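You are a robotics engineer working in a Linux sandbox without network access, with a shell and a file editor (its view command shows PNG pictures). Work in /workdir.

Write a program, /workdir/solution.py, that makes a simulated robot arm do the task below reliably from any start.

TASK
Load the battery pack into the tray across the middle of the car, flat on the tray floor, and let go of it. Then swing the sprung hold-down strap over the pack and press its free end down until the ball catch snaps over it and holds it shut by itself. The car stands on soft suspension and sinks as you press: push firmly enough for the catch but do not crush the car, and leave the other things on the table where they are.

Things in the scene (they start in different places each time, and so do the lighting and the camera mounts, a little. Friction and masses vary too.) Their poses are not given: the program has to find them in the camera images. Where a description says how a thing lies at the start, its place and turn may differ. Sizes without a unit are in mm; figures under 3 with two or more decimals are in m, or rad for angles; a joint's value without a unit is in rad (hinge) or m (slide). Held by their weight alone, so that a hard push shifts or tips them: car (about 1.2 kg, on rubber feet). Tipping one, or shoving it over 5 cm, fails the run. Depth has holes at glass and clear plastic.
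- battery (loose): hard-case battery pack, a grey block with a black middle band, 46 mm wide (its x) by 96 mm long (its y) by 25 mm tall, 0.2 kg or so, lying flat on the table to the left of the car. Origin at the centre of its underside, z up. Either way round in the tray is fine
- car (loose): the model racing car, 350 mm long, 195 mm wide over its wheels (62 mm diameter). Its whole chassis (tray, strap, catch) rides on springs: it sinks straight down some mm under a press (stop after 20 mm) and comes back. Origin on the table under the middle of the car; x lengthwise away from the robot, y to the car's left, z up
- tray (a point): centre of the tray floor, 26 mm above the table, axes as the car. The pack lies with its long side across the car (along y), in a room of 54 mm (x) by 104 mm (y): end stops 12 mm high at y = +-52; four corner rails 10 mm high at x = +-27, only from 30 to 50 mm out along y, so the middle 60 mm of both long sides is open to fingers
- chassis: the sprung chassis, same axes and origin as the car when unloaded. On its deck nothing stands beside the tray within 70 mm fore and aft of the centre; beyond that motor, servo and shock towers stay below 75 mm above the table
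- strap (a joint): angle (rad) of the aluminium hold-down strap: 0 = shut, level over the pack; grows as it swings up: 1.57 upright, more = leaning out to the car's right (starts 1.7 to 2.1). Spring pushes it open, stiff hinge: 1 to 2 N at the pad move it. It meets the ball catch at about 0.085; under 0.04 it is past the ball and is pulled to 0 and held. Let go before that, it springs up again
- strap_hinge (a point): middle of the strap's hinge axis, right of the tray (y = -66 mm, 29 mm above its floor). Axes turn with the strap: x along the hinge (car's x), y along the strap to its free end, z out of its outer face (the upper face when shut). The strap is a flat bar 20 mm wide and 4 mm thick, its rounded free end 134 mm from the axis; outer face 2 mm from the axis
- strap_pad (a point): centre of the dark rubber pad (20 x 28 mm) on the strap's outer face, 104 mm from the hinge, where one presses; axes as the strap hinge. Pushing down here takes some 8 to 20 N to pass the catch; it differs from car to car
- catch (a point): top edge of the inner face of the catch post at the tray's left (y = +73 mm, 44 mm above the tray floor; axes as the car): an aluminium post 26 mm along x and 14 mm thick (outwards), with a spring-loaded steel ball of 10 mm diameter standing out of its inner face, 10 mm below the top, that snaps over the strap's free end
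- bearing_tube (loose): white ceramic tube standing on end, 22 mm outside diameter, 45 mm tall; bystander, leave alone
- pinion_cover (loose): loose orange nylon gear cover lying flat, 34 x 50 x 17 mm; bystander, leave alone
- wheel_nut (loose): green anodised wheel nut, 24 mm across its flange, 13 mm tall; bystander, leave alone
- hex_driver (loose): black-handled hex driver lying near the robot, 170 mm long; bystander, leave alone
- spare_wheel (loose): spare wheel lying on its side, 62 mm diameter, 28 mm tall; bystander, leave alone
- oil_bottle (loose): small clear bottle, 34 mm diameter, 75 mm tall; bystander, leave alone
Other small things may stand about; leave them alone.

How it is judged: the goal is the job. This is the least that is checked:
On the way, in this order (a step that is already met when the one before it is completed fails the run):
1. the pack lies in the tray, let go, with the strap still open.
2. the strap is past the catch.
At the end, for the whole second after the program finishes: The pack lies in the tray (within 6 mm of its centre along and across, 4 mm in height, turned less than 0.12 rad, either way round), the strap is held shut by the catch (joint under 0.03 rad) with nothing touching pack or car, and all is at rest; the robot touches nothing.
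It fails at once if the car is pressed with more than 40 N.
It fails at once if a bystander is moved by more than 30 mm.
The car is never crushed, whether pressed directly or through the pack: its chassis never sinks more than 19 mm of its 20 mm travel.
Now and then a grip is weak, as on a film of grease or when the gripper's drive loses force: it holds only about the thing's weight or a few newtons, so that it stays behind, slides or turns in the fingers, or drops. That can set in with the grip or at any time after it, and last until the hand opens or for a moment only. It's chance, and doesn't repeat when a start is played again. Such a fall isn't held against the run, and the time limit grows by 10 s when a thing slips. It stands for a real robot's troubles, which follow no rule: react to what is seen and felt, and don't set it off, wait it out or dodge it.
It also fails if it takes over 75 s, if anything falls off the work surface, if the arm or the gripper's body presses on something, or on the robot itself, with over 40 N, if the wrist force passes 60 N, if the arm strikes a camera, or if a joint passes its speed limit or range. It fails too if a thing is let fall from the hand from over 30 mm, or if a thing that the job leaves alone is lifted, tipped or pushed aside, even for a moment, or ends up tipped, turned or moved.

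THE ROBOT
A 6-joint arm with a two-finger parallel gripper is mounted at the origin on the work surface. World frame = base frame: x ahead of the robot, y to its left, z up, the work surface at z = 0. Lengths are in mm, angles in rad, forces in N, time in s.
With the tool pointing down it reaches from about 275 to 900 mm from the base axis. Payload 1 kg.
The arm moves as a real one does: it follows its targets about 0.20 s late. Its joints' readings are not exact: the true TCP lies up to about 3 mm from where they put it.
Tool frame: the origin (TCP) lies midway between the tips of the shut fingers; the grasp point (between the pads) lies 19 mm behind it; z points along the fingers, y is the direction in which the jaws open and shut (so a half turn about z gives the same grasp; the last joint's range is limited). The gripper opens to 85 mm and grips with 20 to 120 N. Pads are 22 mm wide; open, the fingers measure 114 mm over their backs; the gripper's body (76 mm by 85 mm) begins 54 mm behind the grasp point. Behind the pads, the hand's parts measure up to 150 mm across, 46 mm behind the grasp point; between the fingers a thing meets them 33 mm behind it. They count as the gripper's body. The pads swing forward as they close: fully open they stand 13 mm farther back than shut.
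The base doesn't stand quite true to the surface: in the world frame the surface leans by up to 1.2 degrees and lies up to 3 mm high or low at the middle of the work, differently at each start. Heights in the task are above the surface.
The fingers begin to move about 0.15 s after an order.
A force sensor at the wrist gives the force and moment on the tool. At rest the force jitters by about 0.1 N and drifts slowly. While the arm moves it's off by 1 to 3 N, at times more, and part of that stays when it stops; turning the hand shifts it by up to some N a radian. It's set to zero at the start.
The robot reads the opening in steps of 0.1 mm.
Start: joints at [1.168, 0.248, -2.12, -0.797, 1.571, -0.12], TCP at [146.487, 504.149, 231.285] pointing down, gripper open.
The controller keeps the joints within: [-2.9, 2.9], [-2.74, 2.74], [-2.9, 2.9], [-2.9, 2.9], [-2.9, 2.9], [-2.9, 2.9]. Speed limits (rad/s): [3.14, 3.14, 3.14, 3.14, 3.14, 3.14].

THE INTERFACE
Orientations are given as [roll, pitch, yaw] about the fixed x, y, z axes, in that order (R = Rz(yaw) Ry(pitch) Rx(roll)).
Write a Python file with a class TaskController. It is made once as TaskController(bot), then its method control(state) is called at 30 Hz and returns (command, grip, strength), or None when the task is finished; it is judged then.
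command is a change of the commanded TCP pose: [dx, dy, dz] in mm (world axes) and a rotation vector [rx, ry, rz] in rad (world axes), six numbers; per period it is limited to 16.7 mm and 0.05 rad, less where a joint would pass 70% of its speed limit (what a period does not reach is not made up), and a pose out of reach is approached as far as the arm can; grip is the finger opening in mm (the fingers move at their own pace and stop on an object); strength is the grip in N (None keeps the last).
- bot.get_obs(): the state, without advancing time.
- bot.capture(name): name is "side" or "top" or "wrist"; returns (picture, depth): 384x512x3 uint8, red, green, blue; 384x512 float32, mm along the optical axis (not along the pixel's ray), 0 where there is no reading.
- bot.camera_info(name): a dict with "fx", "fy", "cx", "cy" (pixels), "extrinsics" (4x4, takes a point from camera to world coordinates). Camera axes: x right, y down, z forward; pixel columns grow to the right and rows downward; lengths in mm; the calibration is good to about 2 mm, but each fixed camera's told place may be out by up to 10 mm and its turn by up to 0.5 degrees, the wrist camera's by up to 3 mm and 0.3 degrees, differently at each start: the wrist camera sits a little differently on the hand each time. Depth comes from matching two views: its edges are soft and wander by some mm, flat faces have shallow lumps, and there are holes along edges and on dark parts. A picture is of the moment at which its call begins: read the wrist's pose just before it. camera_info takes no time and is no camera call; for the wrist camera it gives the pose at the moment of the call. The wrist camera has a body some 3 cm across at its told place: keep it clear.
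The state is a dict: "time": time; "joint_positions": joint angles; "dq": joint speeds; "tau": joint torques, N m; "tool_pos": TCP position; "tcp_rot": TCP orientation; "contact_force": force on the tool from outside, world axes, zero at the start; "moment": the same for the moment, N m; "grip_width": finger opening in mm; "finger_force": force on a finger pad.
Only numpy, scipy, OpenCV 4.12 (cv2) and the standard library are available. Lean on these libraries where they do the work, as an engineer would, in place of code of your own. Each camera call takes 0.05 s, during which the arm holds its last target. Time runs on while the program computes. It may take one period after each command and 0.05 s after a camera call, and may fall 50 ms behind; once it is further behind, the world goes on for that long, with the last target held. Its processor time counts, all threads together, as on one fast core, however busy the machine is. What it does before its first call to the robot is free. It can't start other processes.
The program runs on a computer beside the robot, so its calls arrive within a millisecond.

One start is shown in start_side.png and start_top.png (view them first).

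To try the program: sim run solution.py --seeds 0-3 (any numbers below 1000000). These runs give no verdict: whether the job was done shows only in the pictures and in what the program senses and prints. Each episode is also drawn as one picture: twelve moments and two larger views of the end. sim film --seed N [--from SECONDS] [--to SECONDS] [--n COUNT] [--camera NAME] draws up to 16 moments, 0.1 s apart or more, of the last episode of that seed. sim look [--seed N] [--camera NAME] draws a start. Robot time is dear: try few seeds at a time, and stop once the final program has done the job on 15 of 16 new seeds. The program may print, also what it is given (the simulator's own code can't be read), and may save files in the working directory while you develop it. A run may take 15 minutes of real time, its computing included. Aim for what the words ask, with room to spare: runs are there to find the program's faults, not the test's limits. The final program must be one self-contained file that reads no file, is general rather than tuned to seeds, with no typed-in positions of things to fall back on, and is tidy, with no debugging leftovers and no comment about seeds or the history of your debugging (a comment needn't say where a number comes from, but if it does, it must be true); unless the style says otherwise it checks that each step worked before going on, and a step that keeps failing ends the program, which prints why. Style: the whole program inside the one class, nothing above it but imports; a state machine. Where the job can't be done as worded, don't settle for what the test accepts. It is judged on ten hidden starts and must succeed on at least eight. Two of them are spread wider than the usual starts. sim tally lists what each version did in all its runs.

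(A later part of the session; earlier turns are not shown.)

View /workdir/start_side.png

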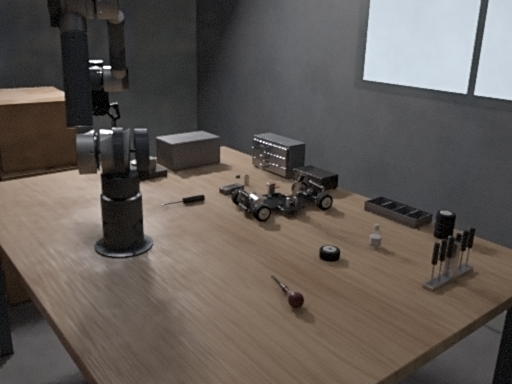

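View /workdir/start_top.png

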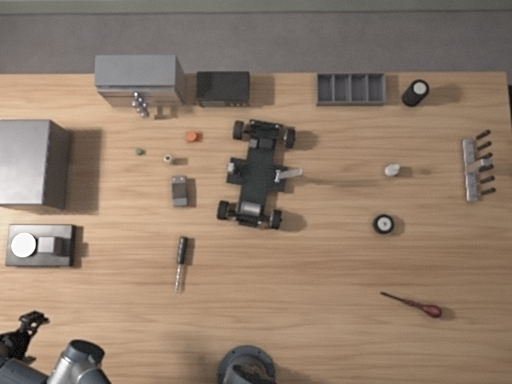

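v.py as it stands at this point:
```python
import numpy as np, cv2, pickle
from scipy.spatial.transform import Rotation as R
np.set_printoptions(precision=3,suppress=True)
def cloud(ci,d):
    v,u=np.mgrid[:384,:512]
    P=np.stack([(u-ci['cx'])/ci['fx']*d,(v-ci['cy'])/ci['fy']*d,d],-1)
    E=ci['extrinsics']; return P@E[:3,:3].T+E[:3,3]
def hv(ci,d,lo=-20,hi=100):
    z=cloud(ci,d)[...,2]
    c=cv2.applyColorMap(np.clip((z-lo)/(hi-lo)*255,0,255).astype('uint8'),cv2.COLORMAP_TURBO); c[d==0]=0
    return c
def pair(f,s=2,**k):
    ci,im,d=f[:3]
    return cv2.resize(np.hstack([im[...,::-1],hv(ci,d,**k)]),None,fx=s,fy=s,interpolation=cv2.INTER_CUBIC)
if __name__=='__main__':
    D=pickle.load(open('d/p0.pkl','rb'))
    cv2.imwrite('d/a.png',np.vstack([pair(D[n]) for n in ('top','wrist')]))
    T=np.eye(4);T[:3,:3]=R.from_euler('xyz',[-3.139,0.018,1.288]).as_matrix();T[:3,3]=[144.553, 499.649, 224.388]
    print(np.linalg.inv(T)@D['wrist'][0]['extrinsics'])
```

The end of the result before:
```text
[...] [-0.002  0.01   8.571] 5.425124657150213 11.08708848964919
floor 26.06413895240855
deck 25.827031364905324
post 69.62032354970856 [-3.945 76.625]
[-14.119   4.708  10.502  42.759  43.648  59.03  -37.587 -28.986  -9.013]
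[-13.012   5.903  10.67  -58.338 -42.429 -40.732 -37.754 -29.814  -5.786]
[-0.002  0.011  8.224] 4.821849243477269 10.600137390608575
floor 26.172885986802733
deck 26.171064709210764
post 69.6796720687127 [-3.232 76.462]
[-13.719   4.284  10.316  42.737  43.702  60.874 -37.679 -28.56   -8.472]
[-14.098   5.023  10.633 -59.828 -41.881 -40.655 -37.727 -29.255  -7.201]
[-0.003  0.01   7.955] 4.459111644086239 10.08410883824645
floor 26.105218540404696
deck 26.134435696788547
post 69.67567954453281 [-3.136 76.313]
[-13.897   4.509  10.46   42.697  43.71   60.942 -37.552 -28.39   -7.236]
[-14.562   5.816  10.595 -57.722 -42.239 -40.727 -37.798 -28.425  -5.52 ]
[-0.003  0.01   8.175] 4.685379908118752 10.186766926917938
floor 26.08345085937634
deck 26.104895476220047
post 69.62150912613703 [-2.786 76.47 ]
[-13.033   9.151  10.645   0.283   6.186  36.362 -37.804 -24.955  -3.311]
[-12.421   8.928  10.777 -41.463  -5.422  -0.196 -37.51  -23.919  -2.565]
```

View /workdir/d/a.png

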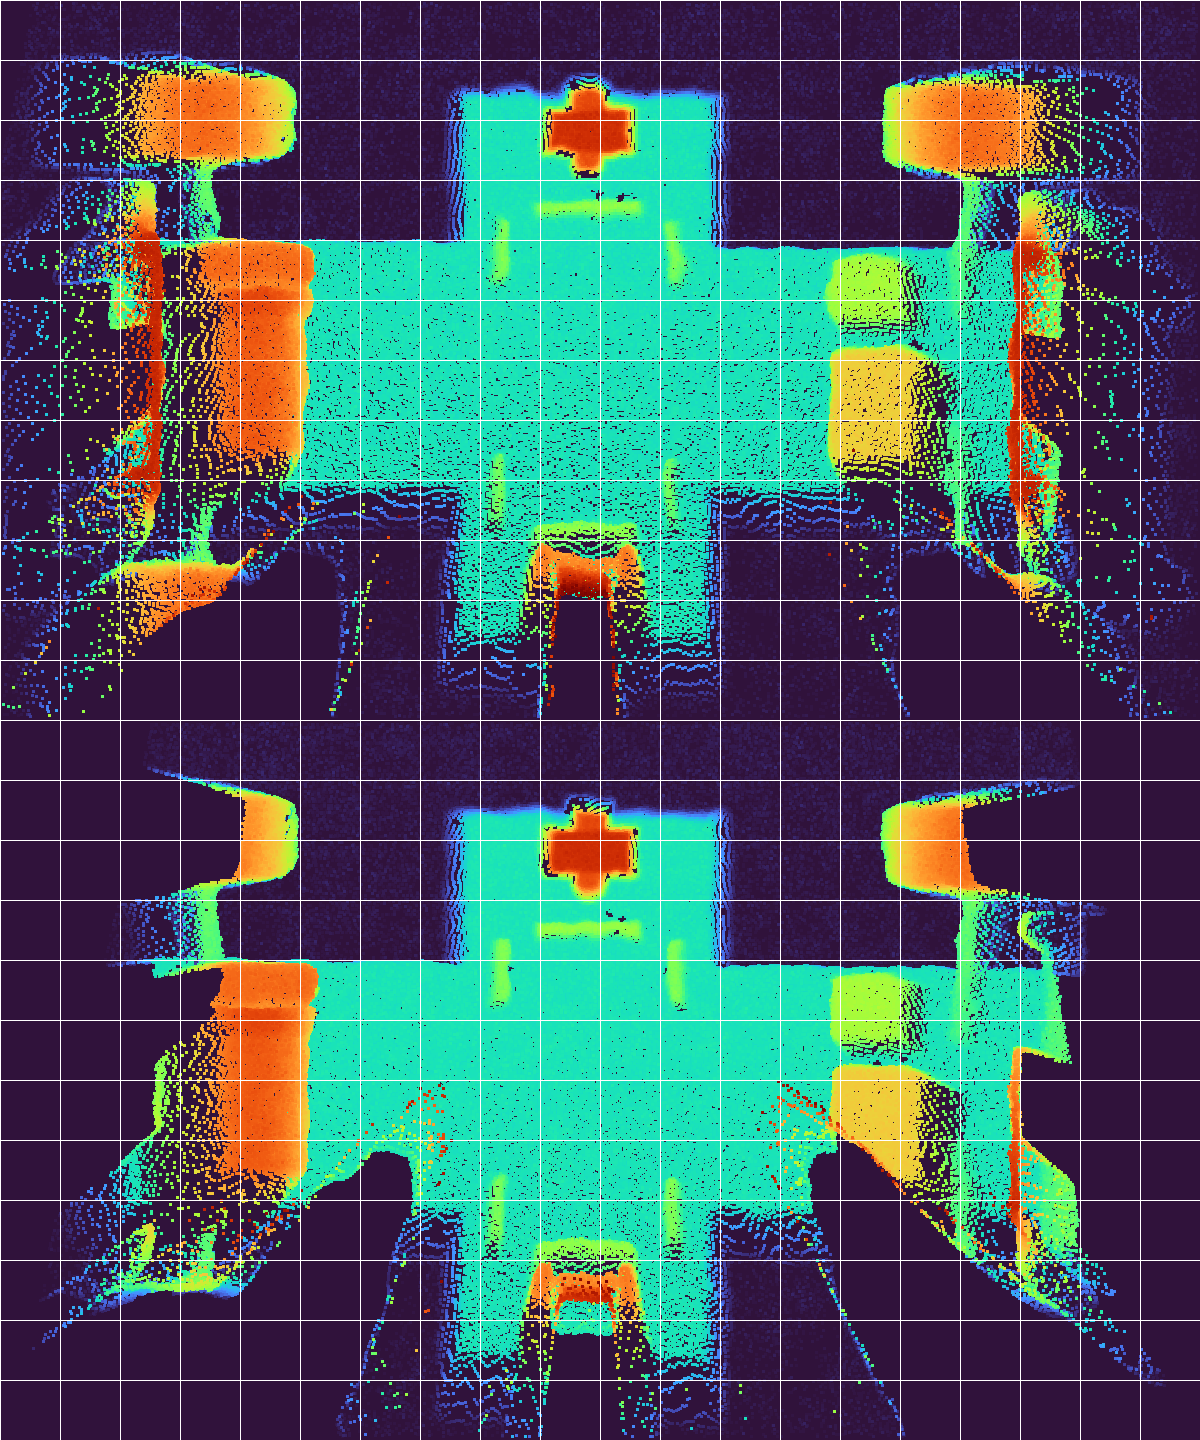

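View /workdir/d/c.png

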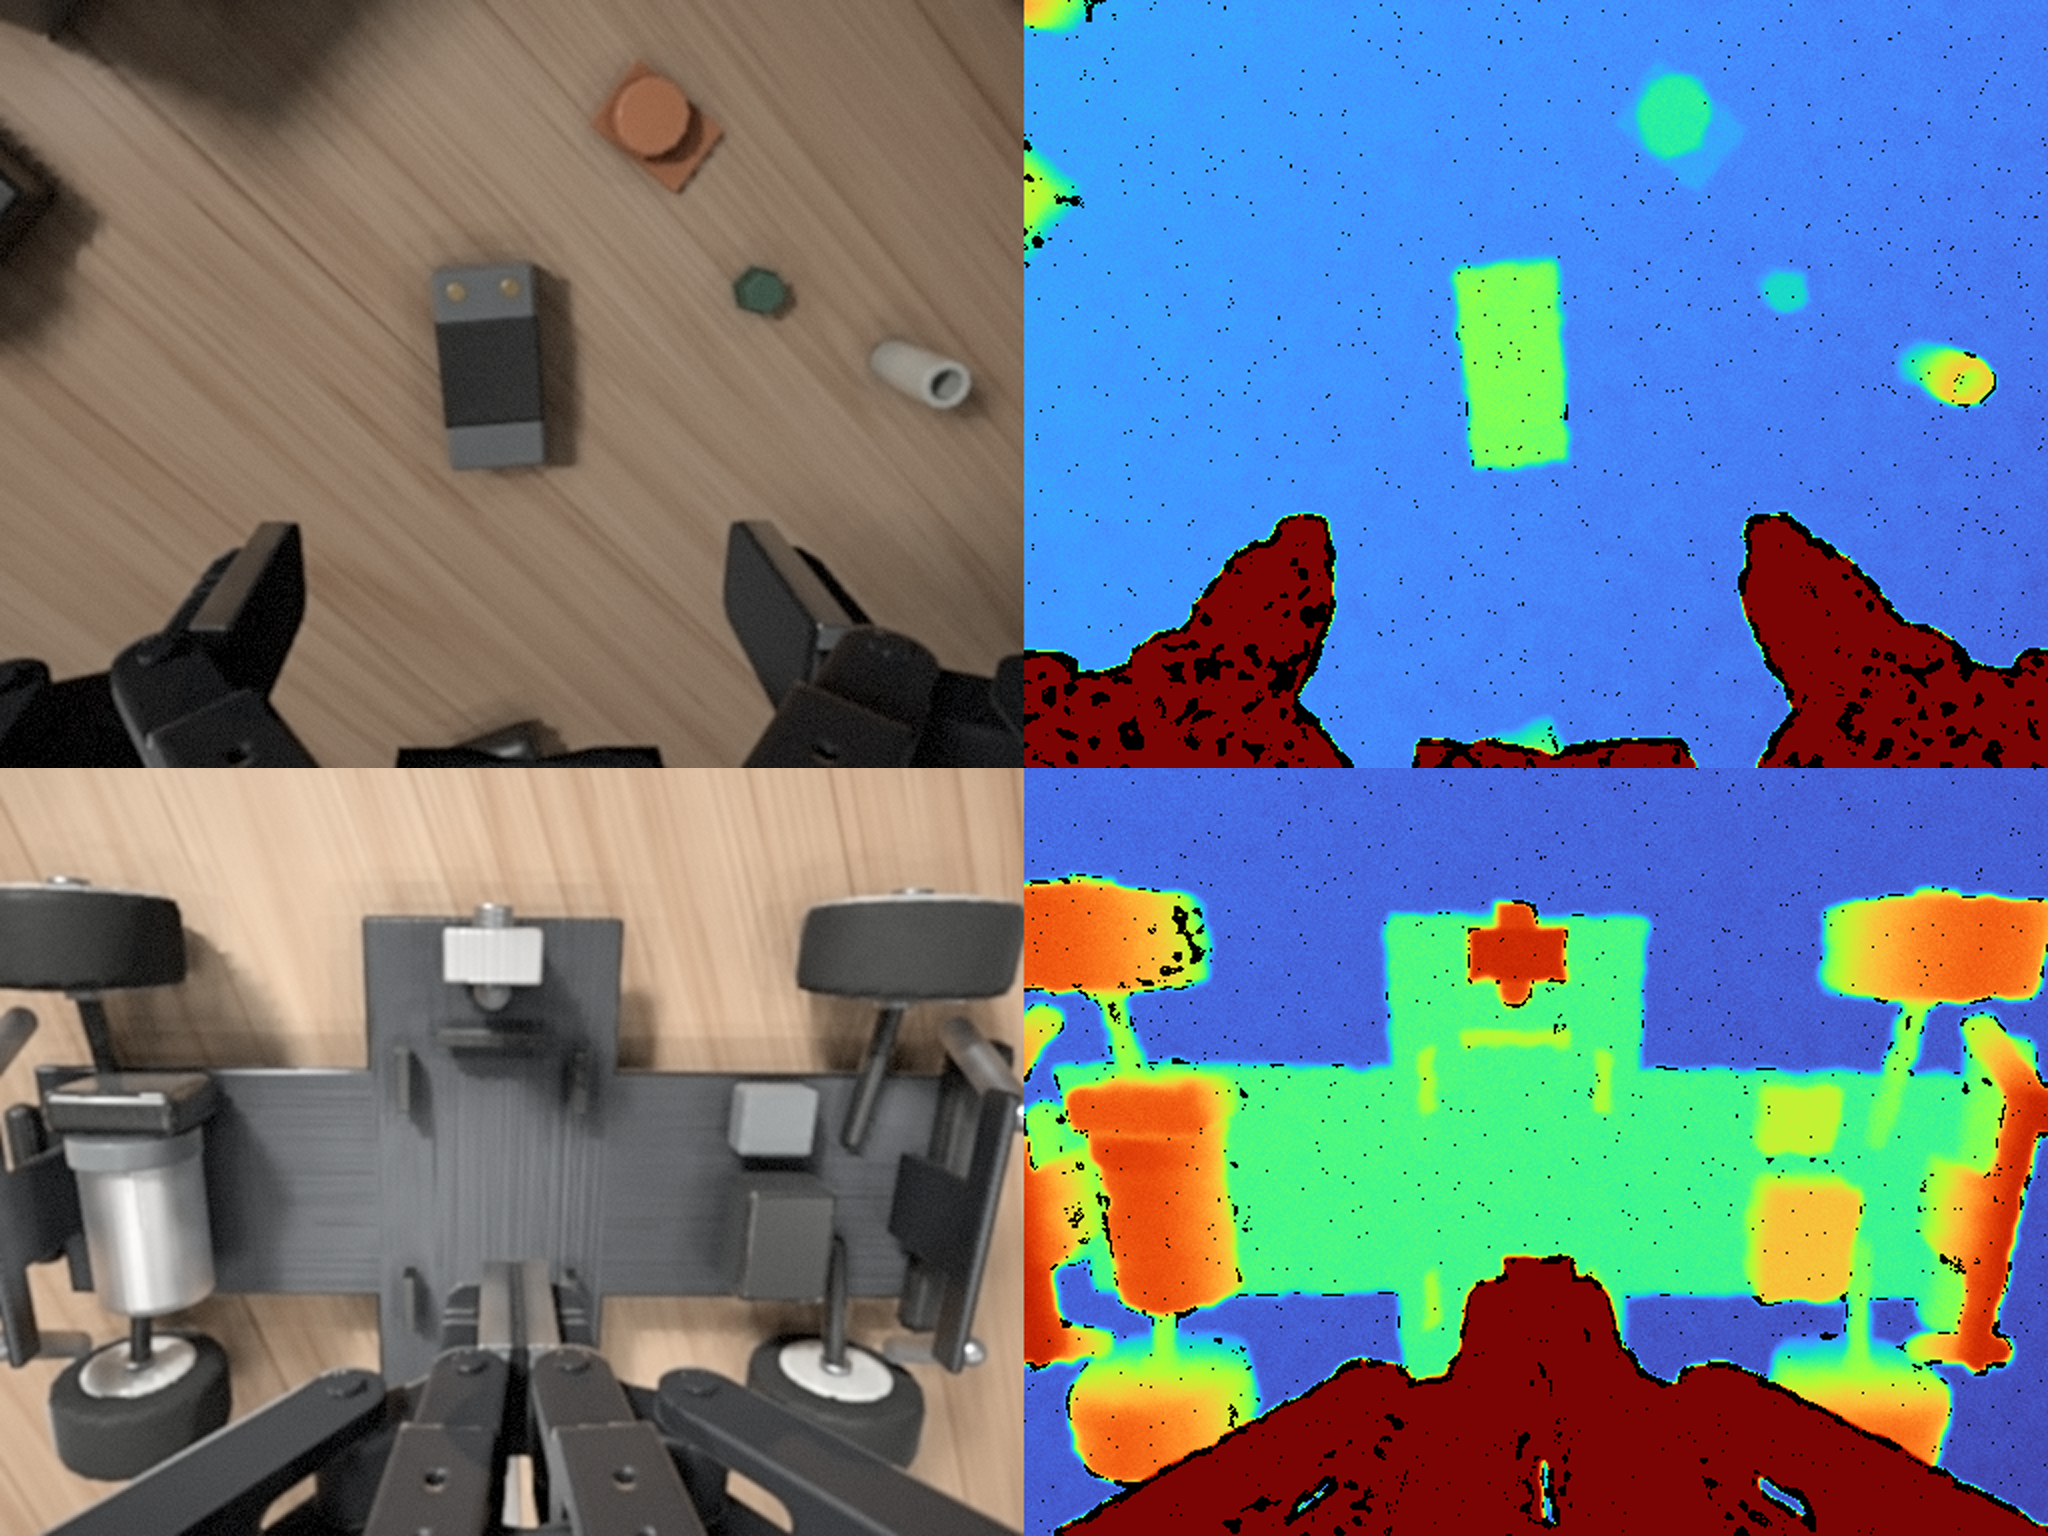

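```bash
cd /workdir; cat > solution.py <<'E'
from collections import Counter, deque
from types import SimpleNamespace

import cv2
import numpy as np
from scipy.optimize import least_squares
from scipy.spatial.transform import Rotation


class TaskController:
    """Loads the battery pack into the car's tray and latches the strap over it.

    A state machine: each state is a generator that yields one command per
    period and returns the next state. Poses are 4x4 matrices; mm, rad, N, s.
    The pack's frame lies on its top face, with y along its length.
    """

    PERIOD = 1 / 30
    MAX_VISITS = 5                      # per state

    PACK_WIDTH, PACK_LENGTH, PACK_HEIGHT = 46.0, 96.0, 25.0
    FLOOR = 26.0                        # tray floor and deck above the table
    DECK_HALF = (42.0, 40.0)            # half widths of the cross-shaped deck's arms
    POST = np.array([0.0, 80.0, 70.0])  # middle of the catch post's top
    HINGE = np.array([0.0, -66.0, 55.0])
    STRAP_LENGTH = 134.0
    STRAP_FACE = 3.5                    # hinge axis to the face of the rubber pad
    PUSH_RADIUS = 112.0
    CATCH_ANGLE = 0.085

    PAD_HALF = 11.0
    WIDE, AJAR, SHUT = 85.0, 63.0, 0.0
    GRIP_FORCE = 70.0
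    WRIST_RANGE = 2.75
    TRAVEL_HEIGHT = 220.0               # fingertips clear the upright strap
    CARRY_HEIGHT = 92.0                 # the pack clears all of the car but the strap
    LOOK_HEIGHT = 115.0
    BUMP_FORCE = 12.0
    PRESS_FORCE = 27.0
    MAX_SINK = 16.0

    # Hand pointing down, jaws along the x of the thing below, camera towards its +y.
    DOWN = np.array([[0.0, 1, 0, 0], [1, 0, 0, 0], [0, 0, -1, 0], [0, 0, 0, 1]])

    # Rough reliefs for the overhead search: boxes (x0, x1, y0, y1, height).
    PACK_RELIEF = [(-39, 39, -64, 64, 0), (-23, 23, -48, 48, 25)]
    CAR_RELIEF = [(-170, 170, -110, 110, 0), (-155, 155, -40, 40, 26), (-42, 42, -92, 92, 26),
                  (-145, -97, -35, 38, 55), (80, 145, -35, 35, 42), (-13, 13, 70, 90, 60),
                  (-15, 15, -90, -55, 60), (99, 157, 68, 97, 52), (99, 157, -97, -68, 52),
                  (-157, -99, 68, 97, 52), (-157, -99, -97, -68, 52)]

    def __init__(self, bot):
        cv2.setNumThreads(1)
        self.bot = bot
        self.obs = None
        self.target = None              # commanded TCP pose
        self.grip = self.WIDE
        self.forces = deque(maxlen=3)
        self.table = None               # surface frame
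        self.car = None
        self.pack = None
        self.held = None                # pack in the tool frame
        self.trouble = None
        self.machine = self.run()

    def control(self, state):
        self.obs = state
        self.forces.append(np.array(state["contact_force"]))
        if self.target is None:
            self.target = self.tool()
        command = next(self.machine, None)
        return None if command is None else (command, self.grip, self.GRIP_FORCE)

    def run(self):
        state, visits = self.survey, Counter()
        while state is not None:
            visits[state.__name__] += 1
            if visits[state.__name__] > self.MAX_VISITS:
                print(f"Giving up at '{state.__name__}': {self.trouble}")
                return
            state = yield from state()

    def retry(self, state, trouble):
        self.trouble = trouble
        print(f"{self.obs['time']:.1f} s: {trouble}")
        return state

    # ------------------------------------------------------------------ states

    def survey(self):
        """Find table, car and pack roughly with the overhead camera."""
        yield from self.wait(0.1)
        view = self.capture("top")
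        points = view.points[view.valid]
        points = points[(points[:, 0] > 0) & (np.hypot(points[:, 0], points[:, 1]) < 1050)]
        self.table = self.fit_table(points)
        relief = self.relief_map(self.into(self.table, points))
        self.car, car_error = self.match_relief(relief, self.CAR_RELIEF)
        self.pack, pack_error = self.match_relief(relief, self.PACK_RELIEF)
        self.pack = self.pack @ self.pose(z=self.PACK_HEIGHT)
        if car_error > 20 or pack_error > 9:
            return self.retry(self.survey, "car or pack not found in the overhead view")
        return self.measure_car

    def measure_car(self):
        """Locate the tray closely while the hand is still empty."""
        yield from self.travel(self.over_car(self.TRAVEL_HEIGHT))
        if self.locate_car(self.capture("wrist")):
            yield from self.move(self.over_car(self.LOOK_HEIGHT))
            yield from self.settle()
            if self.locate_car(self.capture("wrist")):
                return self.measure_pack
        return self.retry(self.measure_car, "the car's deck and catch were not recognised")

    def measure_pack(self):
        """Look at the pack from close by, or from higher up if it isn't where expected."""
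        yield from self.travel(self.over_pack(self.LOOK_HEIGHT))
        if self.locate_pack(self.capture("wrist")):
            return self.check_pack if self.pack_seated() else self.grasp
        for back in (0, -110):
            yield from self.travel(self.over_pack(self.TRAVEL_HEIGHT) @ self.pose(x=back))
            if self.locate_pack(self.capture("wrist")):
                return self.retry(self.measure_pack, "the pack was not where expected")
        return self.retry(self.measure_pack, "the pack's broad face is not to be seen")

    def grasp(self):
        """Close the jaws across the middle of the pack."""
        grasp = self.plan_grasp(self.capture("wrist"))
        if grasp is None:
            return self.retry(self.measure_pack, "no room for the fingers beside the pack")
        self.grip = self.AJAR
        yield from self.move(grasp @ self.pose(z=-60))
        yield from self.settle()
        bumped = self.force_guard(self.BUMP_FORCE)
        if (yield from self.move(grasp, speed=70, stop=bumped)):
            return self.retry(self.let_go, "the fingers met something on the way to the pack")
        yield from self.wait(0.3)
        yield from self.set_grip(self.SHUT)
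        if not self.gripping():
            return self.retry(self.let_go, "the jaws did not close firmly on the pack")
        self.held = np.linalg.inv(self.tool()) @ self.pack
        return self.lift

    def lift(self):
        """Raise the pack a little and see that it has come along."""
        start, gripped = self.target, self.held
        yield from self.move(self.pose(z=16) @ start, speed=50)
        yield from self.wait(0.25)
        if self.gripping() and self.locate_held() and abs(self.held[2, 3] - gripped[2, 3]) < 4:
            return self.carry
        if self.holding():
            yield from self.move(start, speed=30, stop=self.force_guard(5))
        return self.retry(self.let_go, "the pack slipped as it was lifted")

    def carry(self):
        """Bring the pack over the tray from the catch's side, away from the strap."""
        goal = self.over_car(self.CARRY_HEIGHT)
        raised = self.at_height(self.target, max(self.CARRY_HEIGHT, self.height(self.target) + 45))
        bumped = self.force_guard(self.BUMP_FORCE)
        for waypoint in [raised] + self.route(raised, goal):
            if (yield from self.move(waypoint, stop=lambda: bumped() or not self.holding())):
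                if not self.holding():
                    return self.dropped()
                yield from self.move(self.pose(z=20) @ self.target)
                return self.retry(self.carry, "the pack met something on the way")
        yield from self.wait(0.2)
        return self.insert

    def insert(self):
        """Line the pack up as it now lies in the hand and lower it until the floor is felt."""
        if not (self.holding() and self.locate_held()):
            return self.dropped() if not self.holding() else self.retry(
                self.insert, "the pack is not to be seen in the hand")
        seat = self.car @ self.pose(z=self.FLOOR + self.PACK_HEIGHT) @ np.linalg.inv(self.held)
        blocked = yield from self.move(self.pose(z=18) @ seat, speed=100,
                                       stop=self.force_guard(self.BUMP_FORCE))
        if not blocked:
            yield from self.settle()
            touched = self.force_guard(3.5)
            yield from self.creep(26, 18, lambda: touched() or not self.holding())
            yield from self.wait(0.2)
        if not self.holding():
            return self.dropped()
        self.locate_held()
        self.pack = self.tool() @ self.held
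        if self.height(self.pack) > self.FLOOR + self.PACK_HEIGHT + 20:
            yield from self.move(self.over_car(self.CARRY_HEIGHT), speed=100)
            return self.retry(self.insert, "the pack was stopped high above the tray")
        yield from self.set_grip(self.AJAR)
        yield from self.move(self.pose(z=35) @ self.target, speed=100)
        return self.check_pack

    def let_go(self):
        """Open and back away, to take the pack afresh."""
        yield from self.set_grip(self.AJAR)
        yield from self.move(self.target @ self.pose(z=-45), speed=100)
        return self.measure_pack

    def check_pack(self):
        """See that the pack lies flat in the tray."""
        self.grip = self.WIDE
        yield from self.travel(self.over_car(self.LOOK_HEIGHT))
        view = self.capture("wrist")
        self.locate_car(view)
        if self.locate_pack(view) and self.pack_seated():
            return self.swing_strap
        return self.retry(self.measure_pack, "the pack does not lie flat in the tray")

    def swing_strap(self):
        """Get behind the strap with shut fingers and push it round to just above the catch."""
        yield from self.travel(self.over_car(self.TRAVEL_HEIGHT, y=-30))
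        angle = self.open_strap_angle(self.capture("wrist"))
        if angle is None:
            return self.retry(self.check_strap, "the open strap is not to be seen")
        self.grip = self.SHUT
        first, last = angle + 0.2, self.CATCH_ANGLE + 0.08
        yield from self.move(self.at_height(self.pushing(first), self.TRAVEL_HEIGHT))
        yield from self.wait(0.2)
        bumped = self.force_guard(self.BUMP_FORCE)
        blocked = yield from self.move(self.pushing(first), speed=100, stop=bumped)
        if not blocked:
            blocked = yield from self.follow(lambda s: self.pushing(first + s * (last - first)),
                                             0.5 + 1.5 * abs(first - last), bumped)
        if blocked:
            return self.retry(self.check_strap, "the strap did not swing freely")
        return self.press_strap

    def press_strap(self):
        """Press until the force falls as the catch snaps, within limits of force and sinking."""
        yield from self.wait(0.5)
        rest, peak = self.force()[2], 0.0
        lowest = self.pushing(self.CATCH_ANGLE)[2, 3] - self.MAX_SINK

        def finished():
            nonlocal peak
            push = self.force()[2] - rest
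            peak = max(peak, push)
            return push > self.PRESS_FORCE or (peak > 4 and push < peak - 3)

        yield from self.creep(self.target[2, 3] - lowest, 8, finished)
        yield from self.wait(0.3)
        return self.check_strap

    def check_strap(self):
        """Take the hand away and see that the catch alone holds the strap."""
        yield from self.move(self.pose(z=30) @ self.target, speed=50)
        yield from self.move(self.at_height(self.target, self.TRAVEL_HEIGHT), speed=150)
        self.grip = self.WIDE
        yield from self.travel(self.over_car(self.TRAVEL_HEIGHT))
        view = self.capture("wrist")
        self.locate_car(view)
        if not self.strap_shut(view):
            return self.retry(self.swing_strap, "the catch does not hold the strap")
        print("The pack lies in the tray and the catch holds the strap.")
        return None

    def dropped(self):
        """Expect the pack below the hand and go for it again."""
        self.pack = self.at_height(self.tool() @ self.held, self.PACK_HEIGHT)
        return self.retry(self.let_go, "the pack fell out of the fingers")

    # ---------------------------------------------------------------- planning

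    def over_car(self, height, y=0.0):
        return self.car @ self.pose(y=y, z=height) @ self.DOWN

    def over_pack(self, height):
        """Hand above the pack and in line with it, turned the way nearer to that at the tray."""
        local = np.linalg.inv(self.table) @ self.pack
        options = [self.table @ self.pose(*local[:2, 3], height, self.yaw(local) + turn) @ self.DOWN
                   for turn in (0, np.pi)]
        best = max(options, key=lambda hand: (abs(self.wrist_angle(hand)) < self.WRIST_RANGE - 0.25,
                                              hand[:3, 0] @ self.car[:3, 1]))
        return self.at_height(best, self.TRAVEL_HEIGHT) if self.near_strap(best) else best

    def plan_grasp(self, view):
        """The most central grasp with room for the hand and within the wrist's range."""
        points = view.points[view.scene][::3]
        local = self.into(self.pack, points)
        own = (np.abs(local[:, :2]) < [self.PACK_WIDTH / 2 + 7, self.PACK_LENGTH / 2 + 7]).all(1)
        points = points[~own & (self.into(self.table, points)[:, 2] > 6)]
        points = np.vstack([points, self.strap_points()])
        best, best_cost = None, 150
        for turn in (0, np.pi):
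            for along in (0, -7, 7, -14, 14):
                for depth in (22, 15):
                    hand = self.pack @ self.pose(0, along, -depth, turn) @ self.DOWN
                    if abs(self.wrist_angle(hand)) > self.WRIST_RANGE:
                        continue
                    cost = (self.inside_hand(self.into(hand, points), self.AJAR, 3).sum() + abs(along)
                            + 3 * (22 - depth) + 30 * (hand[:3, 0] @ self.target[:3, 0] < 0))
                    if cost < best_cost:
                        best, best_cost = hand, cost
        return best

    def inside_hand(self, local, opening, margin):
        """Which points (tool frame) lie within a margin of the fingers, body or camera."""
        x, y, back = local[..., 0], np.abs(local[..., 1]), -local[..., 2]
        jaw = opening / 2
        parts = [(0, self.PAD_HALF, jaw + 8, 3), (0, 14, jaw + 16, 22), (0, 20, 75, 45),
                 (0, 38, 43, 73), (60, 32, 20, 122)]
        inside = np.zeros(x.shape, bool)
        for middle, half_x, half_y, begins in parts:
            inside |= (np.abs(x - middle) < half_x + margin) & (y < half_y + margin) & (back > begins - margin)
        return inside

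    def strap_points(self):
        """Points that fill the sector in which the open strap may stand."""
        x, radius, angle = np.mgrid[-10:10:3j, 0:self.STRAP_LENGTH:28j, 1.65:2.15:11j].reshape(3, -1)
        local = self.HINGE + np.c_[x, radius * np.cos(angle), radius * np.sin(angle)]
        return self.into(np.linalg.inv(self.car), local)

    def near_strap(self, hand):
        local = self.into(hand, self.strap_points())
        return (self.inside_hand(local, self.WIDE, 12).any()
                or np.linalg.norm(local, axis=1).min() < self.PACK_LENGTH / 2 + 8)

    def route(self, start, goal):
        """Waypoints to the goal: straight there, or over the top if the strap is in the way."""
        path = self.line(start, goal)
        if not any(self.near_strap(path(s)) for s in np.linspace(0.1, 0.9, 9)):
            return [goal]
        return [self.at_height(end, self.TRAVEL_HEIGHT) for end in (start, goal)
                if self.height(end) < self.TRAVEL_HEIGHT - 10] + [goal]

    def pushing(self, angle):
        """Hand pose at which the shut fingers hold the strap at the given angle.

        Leaning outwards, the strap's end rests on the side of the fingers;
        from upright on, their leading edge bears on the rubber pad.
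        """
        along = np.array([0, np.cos(angle), np.sin(angle)])
        outward = np.array([0, -np.sin(angle), np.cos(angle)])
        radius = self.STRAP_LENGTH if angle > np.pi / 2 else self.PUSH_RADIUS
        contact = self.HINGE + radius * along + self.STRAP_FACE * outward
        hand = self.car @ self.pose(*(contact - [0, self.PAD_HALF, radius - self.PUSH_RADIUS])) @ self.DOWN
        wrist = self.wrist_angle(hand)
        return hand @ self.pose(yaw=np.clip(wrist, -self.WRIST_RANGE, self.WRIST_RANGE) - wrist)

    def wrist_angle(self, hand):
        """Approximate angle of the last joint for a hand that points down."""
        x, y = hand[:2, 3]
        base = np.arctan2(y, x) - np.arcsin(62 / np.hypot(x, y))
        return (base - self.yaw(hand) + np.pi) % (2 * np.pi) - np.pi

    # ------------------------------------------------------------------ motion

    def step(self, goal):
        """The command that takes the commanded pose to a nearby goal."""
        turn = Rotation.from_matrix(goal[:3, :3] @ self.target[:3, :3].T).as_rotvec()
        command = np.r_[goal[:3, 3] - self.target[:3, 3], turn]
        self.target = goal
        return command

    def wait(self, duration):
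        for _ in range(round(duration / self.PERIOD)):
            yield np.zeros(6)

    def follow(self, path, duration, stop=None):
        """Run smoothly along path(0..1). If stop() fires, halt there and return True."""
        for t in np.linspace(0, 1, int(duration / self.PERIOD) + 2)[1:]:
            if stop and stop():
                back = self.line(self.target, self.tool())
                distance = np.linalg.norm(self.target[:3, 3] - self.obs["tool_pos"])
                for s in np.linspace(0, 1, int(distance / 10) + 2)[1:]:
                    yield self.step(back(s))
                return True
            yield self.step(path(t * t * (3 - 2 * t)))
        return False

    def line(self, start, goal):
        """Straight path between poses, turning the way that the last joint's range allows."""
        spin = self.wrist_angle(goal) - self.wrist_angle(start)
        rest = Rotation.from_matrix(goal[:3, :3] @ (start @ self.pose(yaw=spin))[:3, :3].T).as_rotvec()

        def path(s):
            pose = start @ self.pose(yaw=s * spin)
            pose[:3, :3] = Rotation.from_rotvec(s * rest).as_matrix() @ pose[:3, :3]
            pose[:3, 3] += s * (goal[:3, 3] - start[:3, 3])
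            return pose
        return path

    def move(self, goal, speed=280, stop=None):
        distance = np.linalg.norm(goal[:3, 3] - self.target[:3, 3])
        turn = max(Rotation.from_matrix(goal[:3, :3] @ self.target[:3, :3].T).magnitude(),
                   abs(self.wrist_angle(goal) - self.wrist_angle(self.target)))
        duration = max(distance / speed, turn / 0.9, np.sqrt(distance / 200), 0.15)
        return (yield from self.follow(self.line(self.target, goal), duration, stop))

    def travel(self, goal):
        """Take the empty hand to a viewing pose."""
        if self.height(self.target) < self.CARRY_HEIGHT:
            yield from self.move(self.at_height(self.target, self.LOOK_HEIGHT))
        self.grip = self.WIDE
        for waypoint in self.route(self.target, goal):
            yield from self.move(waypoint)
        yield from self.settle()

    def settle(self):
        """Wait for the arm to stand still, and make up what it lacks of its target."""
        goal = self.target
        for _ in range(2):
            yield from self.wait(0.3)
            for _ in range(25):
                before = np.array(self.obs["tool_pos"])
                yield from self.wait(2 * self.PERIOD)
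                if np.linalg.norm(self.obs["tool_pos"] - before) < 0.2:
                    break
            error = np.linalg.inv(goal) @ self.tool()
            if np.linalg.norm(error[:3, 3]) < 1 and Rotation.from_matrix(error[:3, :3]).magnitude() < 0.008:
                return
            self.target = self.tool()
            yield from self.move(goal)
        yield from self.wait(0.4)

    def creep(self, distance, speed, stop):
        """Go straight down at an even pace until stop() fires."""
        for _ in range(int(distance / (speed * self.PERIOD))):
            if stop():
                return
            yield self.step(self.pose(z=-speed * self.PERIOD) @ self.target)

    def set_grip(self, opening):
        self.grip = opening
        yield from self.wait(0.4)
        for _ in range(10):
            before = self.obs["grip_width"]
            yield from self.wait(0.1)
            if abs(self.obs["grip_width"] - before) < 0.25:
                return

    # ------------------------------------------------------------------- touch

    def force(self):
        return np.mean(self.forces, axis=0)

    def force_guard(self, limit):
        """A test for the wrist force having changed by more than the limit from now."""
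        rest = self.force()
        return lambda: np.linalg.norm(self.force() - rest) > limit

    def holding(self):
        return abs(self.obs["grip_width"] - self.PACK_WIDTH) < 5

    def gripping(self):
        return self.holding() and self.obs["finger_force"] > 0.25 * self.GRIP_FORCE

    # ------------------------------------------------------------------ vision

    def capture(self, name):
        """A picture with the world point of each pixel; 'scene' leaves out holes and the hand."""
        self.obs = self.bot.get_obs()
        info, hand = self.bot.camera_info(name), self.tool()
        picture, depth = self.bot.capture(name)
        depth = np.where(depth > 0, depth, cv2.medianBlur(depth, 5))
        rows, columns = np.indices(depth.shape)
        rays = np.dstack([(columns - info["cx"]) / info["fx"], (rows - info["cy"]) / info["fy"],
                          np.ones(depth.shape)])
        camera = np.asarray(info["extrinsics"])
        points = self.into(np.linalg.inv(camera), rays * depth[..., None])
        valid = depth > 0
        in_tool = self.into(hand, points)
        return SimpleNamespace(picture=picture, depth=depth, points=points, in_tool=in_tool, valid=valid,
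                               scene=valid & ~self.grow(valid & (in_tool[..., 2] < 5), 6), eye=camera[:3, 3])

    def fit_table(self, points):
        points = points[::7]
        return self.fit_plane(points[np.abs(points[:, 2]) < 22], (10, 5, 3))

    @staticmethod
    def fit_plane(points, tolerances):
        """Frame (z up, x towards the world's x) of the plane through the bulk of the points."""
        kept = points
        for tolerance in (*tolerances, np.inf):
            centre = kept.mean(0)
            normal = np.linalg.eigh(np.cov(kept.T))[1][:, 0]
            distance = np.abs((points - centre) @ normal)
            kept = points[distance <= max(tolerance, np.median(distance))]
        frame = np.eye(4)
        frame[:3, :3] = Rotation.align_vectors([np.copysign(1, normal[2]) * normal], [[0, 0, 1]])[0].as_matrix()
        frame[:3, 3] = centre
        return frame

    @staticmethod
    def relief_map(points, cell=5.0):
        """Mean height over a grid on the table."""
        origin = points[:, :2].min(0)
        index = np.rint((points[:, :2] - origin) / cell).astype(int)
        shape = index.max(0) + 1
        flat = np.ravel_multi_index(index.T, shape)
        count = np.bincount(flat, minlength=shape.prod()).reshape(shape)
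        total = np.bincount(flat, np.clip(points[:, 2], -20, 70), shape.prod()).reshape(shape)
        height = (total / np.maximum(count, 1)).astype(np.float32)
        height = np.where(count > 0, height, cv2.medianBlur(height, 5))
        return SimpleNamespace(height=height, origin=origin, cell=cell)

    def match_relief(self, relief, boxes):
        """Pose on the table at which the boxes fit the relief best, and the rms misfit."""
        reach = int(np.hypot(boxes[0][1], boxes[0][3]) / relief.cell) + 1
        grid = np.mgrid[-reach:reach + 1, -reach:reach + 1] * relief.cell
        best = None, np.inf
        for yaw in np.linspace(-np.pi / 2, np.pi / 2, 36, endpoint=False):
            x, y = np.tensordot(self.pose(yaw=-yaw)[:2, :2], grid, 1)
            model, mask = np.zeros((2, *x.shape), np.float32)
            for x0, x1, y0, y1, height in boxes:
                inside = (x >= x0) & (x <= x1) & (y >= y0) & (y <= y1)
                model[inside], mask[inside] = height, 1
            squares = (cv2.filter2D(relief.height ** 2, -1, mask)
                       - 2 * cv2.filter2D(relief.height, -1, model) + (model ** 2).sum())
            error = np.sqrt(squares.min() / mask.sum())
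            if error < best[1]:
                place = relief.origin + relief.cell * np.array(np.unravel_index(squares.argmin(), squares.shape))
                best = self.table @ self.pose(*place, yaw=yaw), error
        return best

    def fit_outline(self, edge, half_sizes, combine):
        """Fit a rectangle (combine = np.max) or a cross (np.min) to edge points.

        Returns its pose in the points' frame and its half sizes.
        """
        def distances(p):
            return combine(np.abs(self.into(self.pose(p[0], p[1], 0, p[2]), edge)[:, :2]) - p[3:], axis=1)

        p = [0, 0, 0, *half_sizes]
        for loss in ("soft_l1", "cauchy"):
            p = least_squares(distances, p, loss=loss, x_scale=[1, 1, 0.02, 1, 1], ftol=1e-4).x
        return self.pose(p[0], p[1], 0, p[2]), p[3:]

    def on_plane(self, frame, view, mask):
        """Where the rays of the masked pixels meet a frame's xy plane, in that frame."""
        eye = self.into(frame, view.eye)
        rays = self.into(frame, view.points[mask]) - eye
        return eye - rays * (eye[2] / rays[:, 2:])

    def locate_car(self, view):
        """Refine the car's pose from the deck's outline, and confirm it by the catch post."""
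        table = self.fit_table(view.points[view.scene & (np.abs(self.into(self.table, view.points)[..., 2]) < 16)])
        guess = np.linalg.inv(table) @ self.car
        car = table @ self.pose(*guess[:2, 3], yaw=self.yaw(guess))
        height = self.into(car, view.points)[..., 2]
        low, high = view.scene & (height < self.FLOOR / 2), view.scene & (height >= self.FLOOR / 2)
        edge = (self.grow(low, 1) & self.grow(high, 1) & view.scene
                & self.grow(view.scene & (np.abs(height - self.FLOOR) < 2), 5)
                & ~self.grow(view.valid & (height > self.FLOOR + 14), 5))
        for slack in (22, 5):
            outline = self.on_plane(car @ self.pose(z=self.FLOOR), view, edge)
            spread = np.abs(outline[:, :2])
            outline = outline[(spread.max(1) < 85) & (np.abs((spread - self.DECK_HALF).min(1)) < slack)]
            if len(outline) < 120:
                return False
            shift, half = self.fit_outline(outline, self.DECK_HALF, np.min)
            car = car @ shift
        post = self.into(car, view.points[view.scene]) - self.POST
        post = post[(np.abs(post) < [22, 16, 3]).all(1)]
        if np.abs(half - self.DECK_HALF).max() > 3 or len(post) < 50 or np.abs(post.mean(0)).max() > 5:
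            return False
        self.table, self.car = table, car
        return True

    def flat_faces(self, view):
        """Yield pose (y lengthwise) and size of each flat raised face of about the pack's area."""
        weight = view.scene.astype(np.float32)
        smooth = cv2.GaussianBlur(view.depth * weight, (0, 0), 2) / (cv2.GaussianBlur(weight, (0, 0), 2) + 1e-6)
        bend = sum(np.abs(cv2.Sobel(smooth, -1, *order, scale=0.25)) for order in ((2, 0), (0, 2)))
        raised = view.scene & (self.into(self.table, view.points)[..., 2] > 14)
        count, labels, stats, _ = cv2.connectedComponentsWithStats(
            (raised & ~self.grow(bend > 0.2, 1)).astype(np.uint8), connectivity=4)
        for label in range(1, count):
            if stats[label, cv2.CC_STAT_AREA] < 250:
                continue
            core = labels == label
            plane = self.fit_plane(view.points[core][::3], (1.5, 1))
            if plane[2, 2] < 0.6:
                continue
            level = view.scene & (np.abs(view.points @ plane[:3, 2] - plane[:3, 3] @ plane[:3, 2]) < 3)
            level = cv2.morphologyEx(level.astype(np.uint8), cv2.MORPH_OPEN, np.ones((5, 5)))
            contours, _ = cv2.findContours(level & self.grow(core, 16), cv2.RETR_EXTERNAL, cv2.CHAIN_APPROX_NONE)
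            if not contours:
                continue
            columns, rows = max(contours, key=cv2.contourArea)[:, 0].T
            outline = self.on_plane(plane, view, (rows, columns))
            centre, size, degrees = cv2.minAreaRect(outline[:, :2].astype(np.float32))
            if max(size) > 1.4 * self.PACK_LENGTH:
                continue
            box = self.pose(*centre, yaw=np.radians(degrees + 90 * (size[0] > size[1])))
            shift, half = self.fit_outline(self.into(box, outline), np.sort(size) / 2, np.max)
            yield plane @ box @ shift, 2 * half

    def locate_pack(self, view):
        """Find the pack's broad face, level or not."""
        faces = [(np.abs(size - [self.PACK_WIDTH, self.PACK_LENGTH]).max(), face)
                 for face, size in self.flat_faces(view)]
        misfit, face = min(faces, key=lambda item: item[0], default=(np.inf, None))
        if misfit > 7:
            return False
        self.pack = face
        return True

    def locate_held(self):
        """Measure the pack in the hand from the half of its top that is nearer the camera."""
        view = self.capture("wrist")
        points = self.into(self.DOWN, view.in_tool[view.valid])
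        points = points[(np.abs(points - [0, 45, 25]) < [32, 40, 35]).all(1)]
        patch = points[(np.abs(points[:, :2] - [0, 18]) < [15, 13]).all(1)]
        if len(patch) < 300:
            return False
        plane = self.fit_plane(patch, (3, 1.5))
        top = self.into(plane, points)
        top = top[(np.abs(top[:, 2]) < 3) & (top[:, 1] > 0)]
        if len(top) < 300:
            return False
        left, right = np.percentile(top[:, 0], [2, 98])
        end = np.percentile(top[np.abs(top[:, 0]) < 15, 1], 98)
        if abs(right - left - self.PACK_WIDTH) > 7:
            return False
        self.held = self.DOWN @ plane @ self.pose((left + right) / 2, end - self.PACK_LENGTH / 2)
        return True

    def pack_seated(self):
        local = np.linalg.inv(self.car) @ self.pack
        offset = local[:3, 3] - [0, 0, self.FLOOR + self.PACK_HEIGHT]
        return (np.abs(offset) < [5.5, 5.5, 3]).all() and abs(local[0, 1]) < 0.1 and local[2, 2] > np.cos(0.06)

    def open_strap_angle(self, view):
        x, y, z = (self.into(self.car, view.points[view.scene]) - self.HINGE).T
        radius = np.hypot(y, z)
        strap = (np.abs(x) < 6) & (radius > 35) & (radius < 120) & (z > 8)
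        return np.median(np.arctan2(z[strap], y[strap])) if strap.sum() > 40 else None

    def strap_shut(self, view):
        """Whether the strap's bare face lies as low over the deck as it does when latched."""
        x, y, z = self.into(self.car, view.points[view.scene]).T
        strap = z[(np.abs(x) < 5) & (np.abs(y - 8) < 10)]
        deck = z[(np.abs(np.abs(x) - 55) < 10) & (np.abs(y - 8) < 20)]
        if min(len(strap), len(deck)) < 20:
            return False
        rise = np.median(strap) - np.median(deck) - (self.HINGE[2] + 2 - self.FLOOR)
        return abs(rise / (8 - self.HINGE[1])) < 0.03

    @staticmethod
    def grow(mask, pixels):
        return cv2.dilate(mask.astype(np.uint8), np.ones((2 * pixels + 1,) * 2, np.uint8)) > 0

    # ---------------------------------------------------------------- geometry

    def tool(self):
        pose = self.pose(*self.obs["tool_pos"])
        pose[:3, :3] = Rotation.from_euler("xyz", self.obs["tcp_rot"]).as_matrix()
        return pose

    def height(self, pose):
        return self.into(self.table, pose[:3, 3])[2]

    def at_height(self, pose, height):
        return self.pose(z=height - self.height(pose)) @ pose

    @staticmethod
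    def pose(x=0.0, y=0.0, z=0.0, yaw=0.0):
        c, s = np.cos(yaw), np.sin(yaw)
        return np.array([[c, -s, 0, x], [s, c, 0, y], [0, 0, 1, z], [0, 0, 0, 1]])

    @staticmethod
    def yaw(pose):
        return np.arctan2(pose[1, 0], pose[0, 0])

    @staticmethod
    def into(frame, points):
        """Points expressed in the given frame."""
        return (points - frame[:3, 3]) @ frame[:3, :3]
E
cat > off.py <<'E'
from v import *
import time,glob
from solution import TaskController as TC
class Bot:
    def set(s,f): s.f=f
    def get_obs(s): return s.f[3]
    def camera_info(s,n): return s.f[0]
    def capture(s,n): return s.f[1],s.f[2]
def sh(T): return np.r_[T[:3,3],R.from_matrix(T[:3,:3]).as_euler('xyz')]
if __name__=='__main__':
    b=Bot(); c=TC(b); D,L=pickle.load(open('d/p1.pkl','rb'))
    mr=c.match_relief
    def m(*a):
        r=mr(*a); print(sh(r[0]),r[1]); return r
    c.match_relief=m
    fo=c.fit_outline
    def f(*a):
        r=fo(*a)
        if a[2] is np.min: print('  ',len(a[0]),r[1])
        return r
    c.fit_outline=f
    for f in glob.glob('d/t_*')+['d/p0.pkl']:
        b.set(pickle.load(open(f,'rb'))['top'][:3]+(D[0][3],)); t=time.time(); list(c.survey()); print(time.time()-t)
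    for n in (2,3,4,5,0,1):
        b.set(D[n]); t=time.time(); v=c.capture('wrist'); t1=time.time()
        if n>1: print(c.locate_car(v),sh(c.car),c.open_strap_angle(v))
        t2=time.time()
        for F,s in c.flat_faces(v): print('   face',sh(F),s)
        print(t1-t,t2-t1,time.time()-t2, c.wrist_angle(c.tool()),D[n][3]['joint_positions'][5])
E
python3 off.py
```

```text
[524.737 -25.439  -4.159  -0.006   0.014   0.174] 14.490224
[539.716 369.548  -7.483  -0.013   0.007  -0.524] 6.950662
0.42917919158935547
[ 625.004 -176.596    4.483    0.012    0.006   -0.349] 14.237692
[540.009 353.358  11.523   0.009   0.009  -0.698] 5.5849714
0.41402149200439453
   756 [41.807 42.268]
   769 [41.821 42.315]
True [ 618.464 -175.867    5.471    0.009    0.005   -0.331] 1.9612280171054142
   face [533.075 -62.258  63.867   0.369   0.08    1.307] [21.353 28.892]
   face [ 757.461 -138.969   63.51    -0.375    0.027    1.225] [24.767 28.056]
   face [ 660.413 -125.465   32.05    -0.033   -0.061    2.843] [33.56  51.031]
   face [ 748.447 -221.235   30.829   -0.013   -0.033    2.831] [30.795 78.834]
   face [ 520.5   -137.437   68.462   -0.021   -0.346    2.789] [18.857 66.767]
   face [ 705.562 -218.743   54.861   -0.014    0.019    2.816] [26.106 34.44 ]
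0.006219625473022461 0.038123130798339844 0.043521881103515625 -1.6128939255453831 -1.6209379357588343
   968 [42.009 42.031]
   966 [42.015 42.026]
True [ 618.581 -176.614    4.861    0.009    0.006   -0.334] 1.9310699941032867
   face [533.391 -60.988  63.831   0.39   -0.016   1.255] [22.731 31.058]
   face [ 756.321 -138.149   61.882   -0.438    0.01     1.284] [24.876 29.928]
   face [ 644.857 -102.206   75.448    0.028    0.107    1.229] [11.815 21.894]
   face [ 526.056 -110.333   67.388    0.04    -0.106    1.009] [16.373 34.332]
   face [ 715.463 -180.903   44.702   -0.006   -0.009    1.256] [19.467 22.681]
   face [ 520.158 -142.483   67.282   -0.033   -0.41     2.8  ] [19.528 58.774]
   face [ 705.333 -218.693   54.3     -0.022   -0.001    2.817] [26.716 35.68 ]
0.006817340850830078 0.0322723388671875 0.04531216621398926 -1.6128779233259334 -1.6209348907322962
   1109 [41.903 42.329]
   1108 [41.904 42.33 ]
True [ 619.036 -176.61     4.506    0.009    0.006   -0.332] None
   face [545.342 -65.082  55.856   0.127  -0.88    2.619] [24.58  25.179]
   face [ 749.786 -135.817   57.45    -0.737   -0.018    1.213] [24.613 27.662]
   face [ 645.006 -102.583   74.954   -0.005    0.014    1.242] [11.696 23.109]
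   face [ 744.967 -218.33    30.709    0.019    0.171    3.055] [18.558 81.712]
   face [ 715.52  -180.595   44.166   -0.03     0.016    1.249] [20.385 22.178]
   face [ 529.836 -110.629   67.05     0.023   -0.026    1.261] [11.829 31.066]
   face [ 521.408 -144.161   65.778   -0.039   -0.508    2.796] [20.307 56.822]
   face [ 706.867 -214.895   53.483   -0.03     0.106    2.765] [27.657 28.945]
0.012229681015014648 0.03498697280883789 0.04965615272521973 -1.6129223218125683 -1.6209691246064328
   945 [41.876 42.108]
   949 [41.876 42.108]
True [ 618.911 -176.313    4.73     0.008    0.006   -0.332] None
   face [536.828 -62.382  62.786   0.498  -0.03    1.234] [24.97  28.268]
   face [ 756.032 -137.998   61.244   -0.434    0.028    1.166] [24.287 30.859]
   face [ 645.33  -102.454   75.074    0.005    0.093    1.231] [11.367 22.145]
   face [ 715.462 -180.721   44.485   -0.007   -0.04     1.259] [19.489 22.13 ]
   face [ 522.566 -140.188   66.129   -0.05    -0.476    2.809] [21.086 62.396]
   face [ 705.958 -218.942   54.071   -0.011   -0.005    2.816] [27.721 36.579]
0.005284786224365234 0.032846689224243164 0.03906393051147461 -1.6128777891309216 -1.620926676126887
   face [652.157 379.602  27.72   -0.03   -0.007   2.677] [26.59  27.846]
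   face [527.83  349.743  35.922  -0.011  -0.014   2.448] [41.012 89.743]
0.005198001861572266 9.5367431640625e-07 0.015162944793701172 -0.3177188012526968 -0.3204162332684929
   face [653.165 379.556  27.214   0.019   0.007   0.857] [26.415 27.222]
   face [528.573 349.25   35.316  -0.008  -0.015   2.438] [43.035 91.31 ]
0.0048716068267822266 9.5367431640625e-07 0.01752614974975586 -0.31768819054624364 -0.3203708115351541
```

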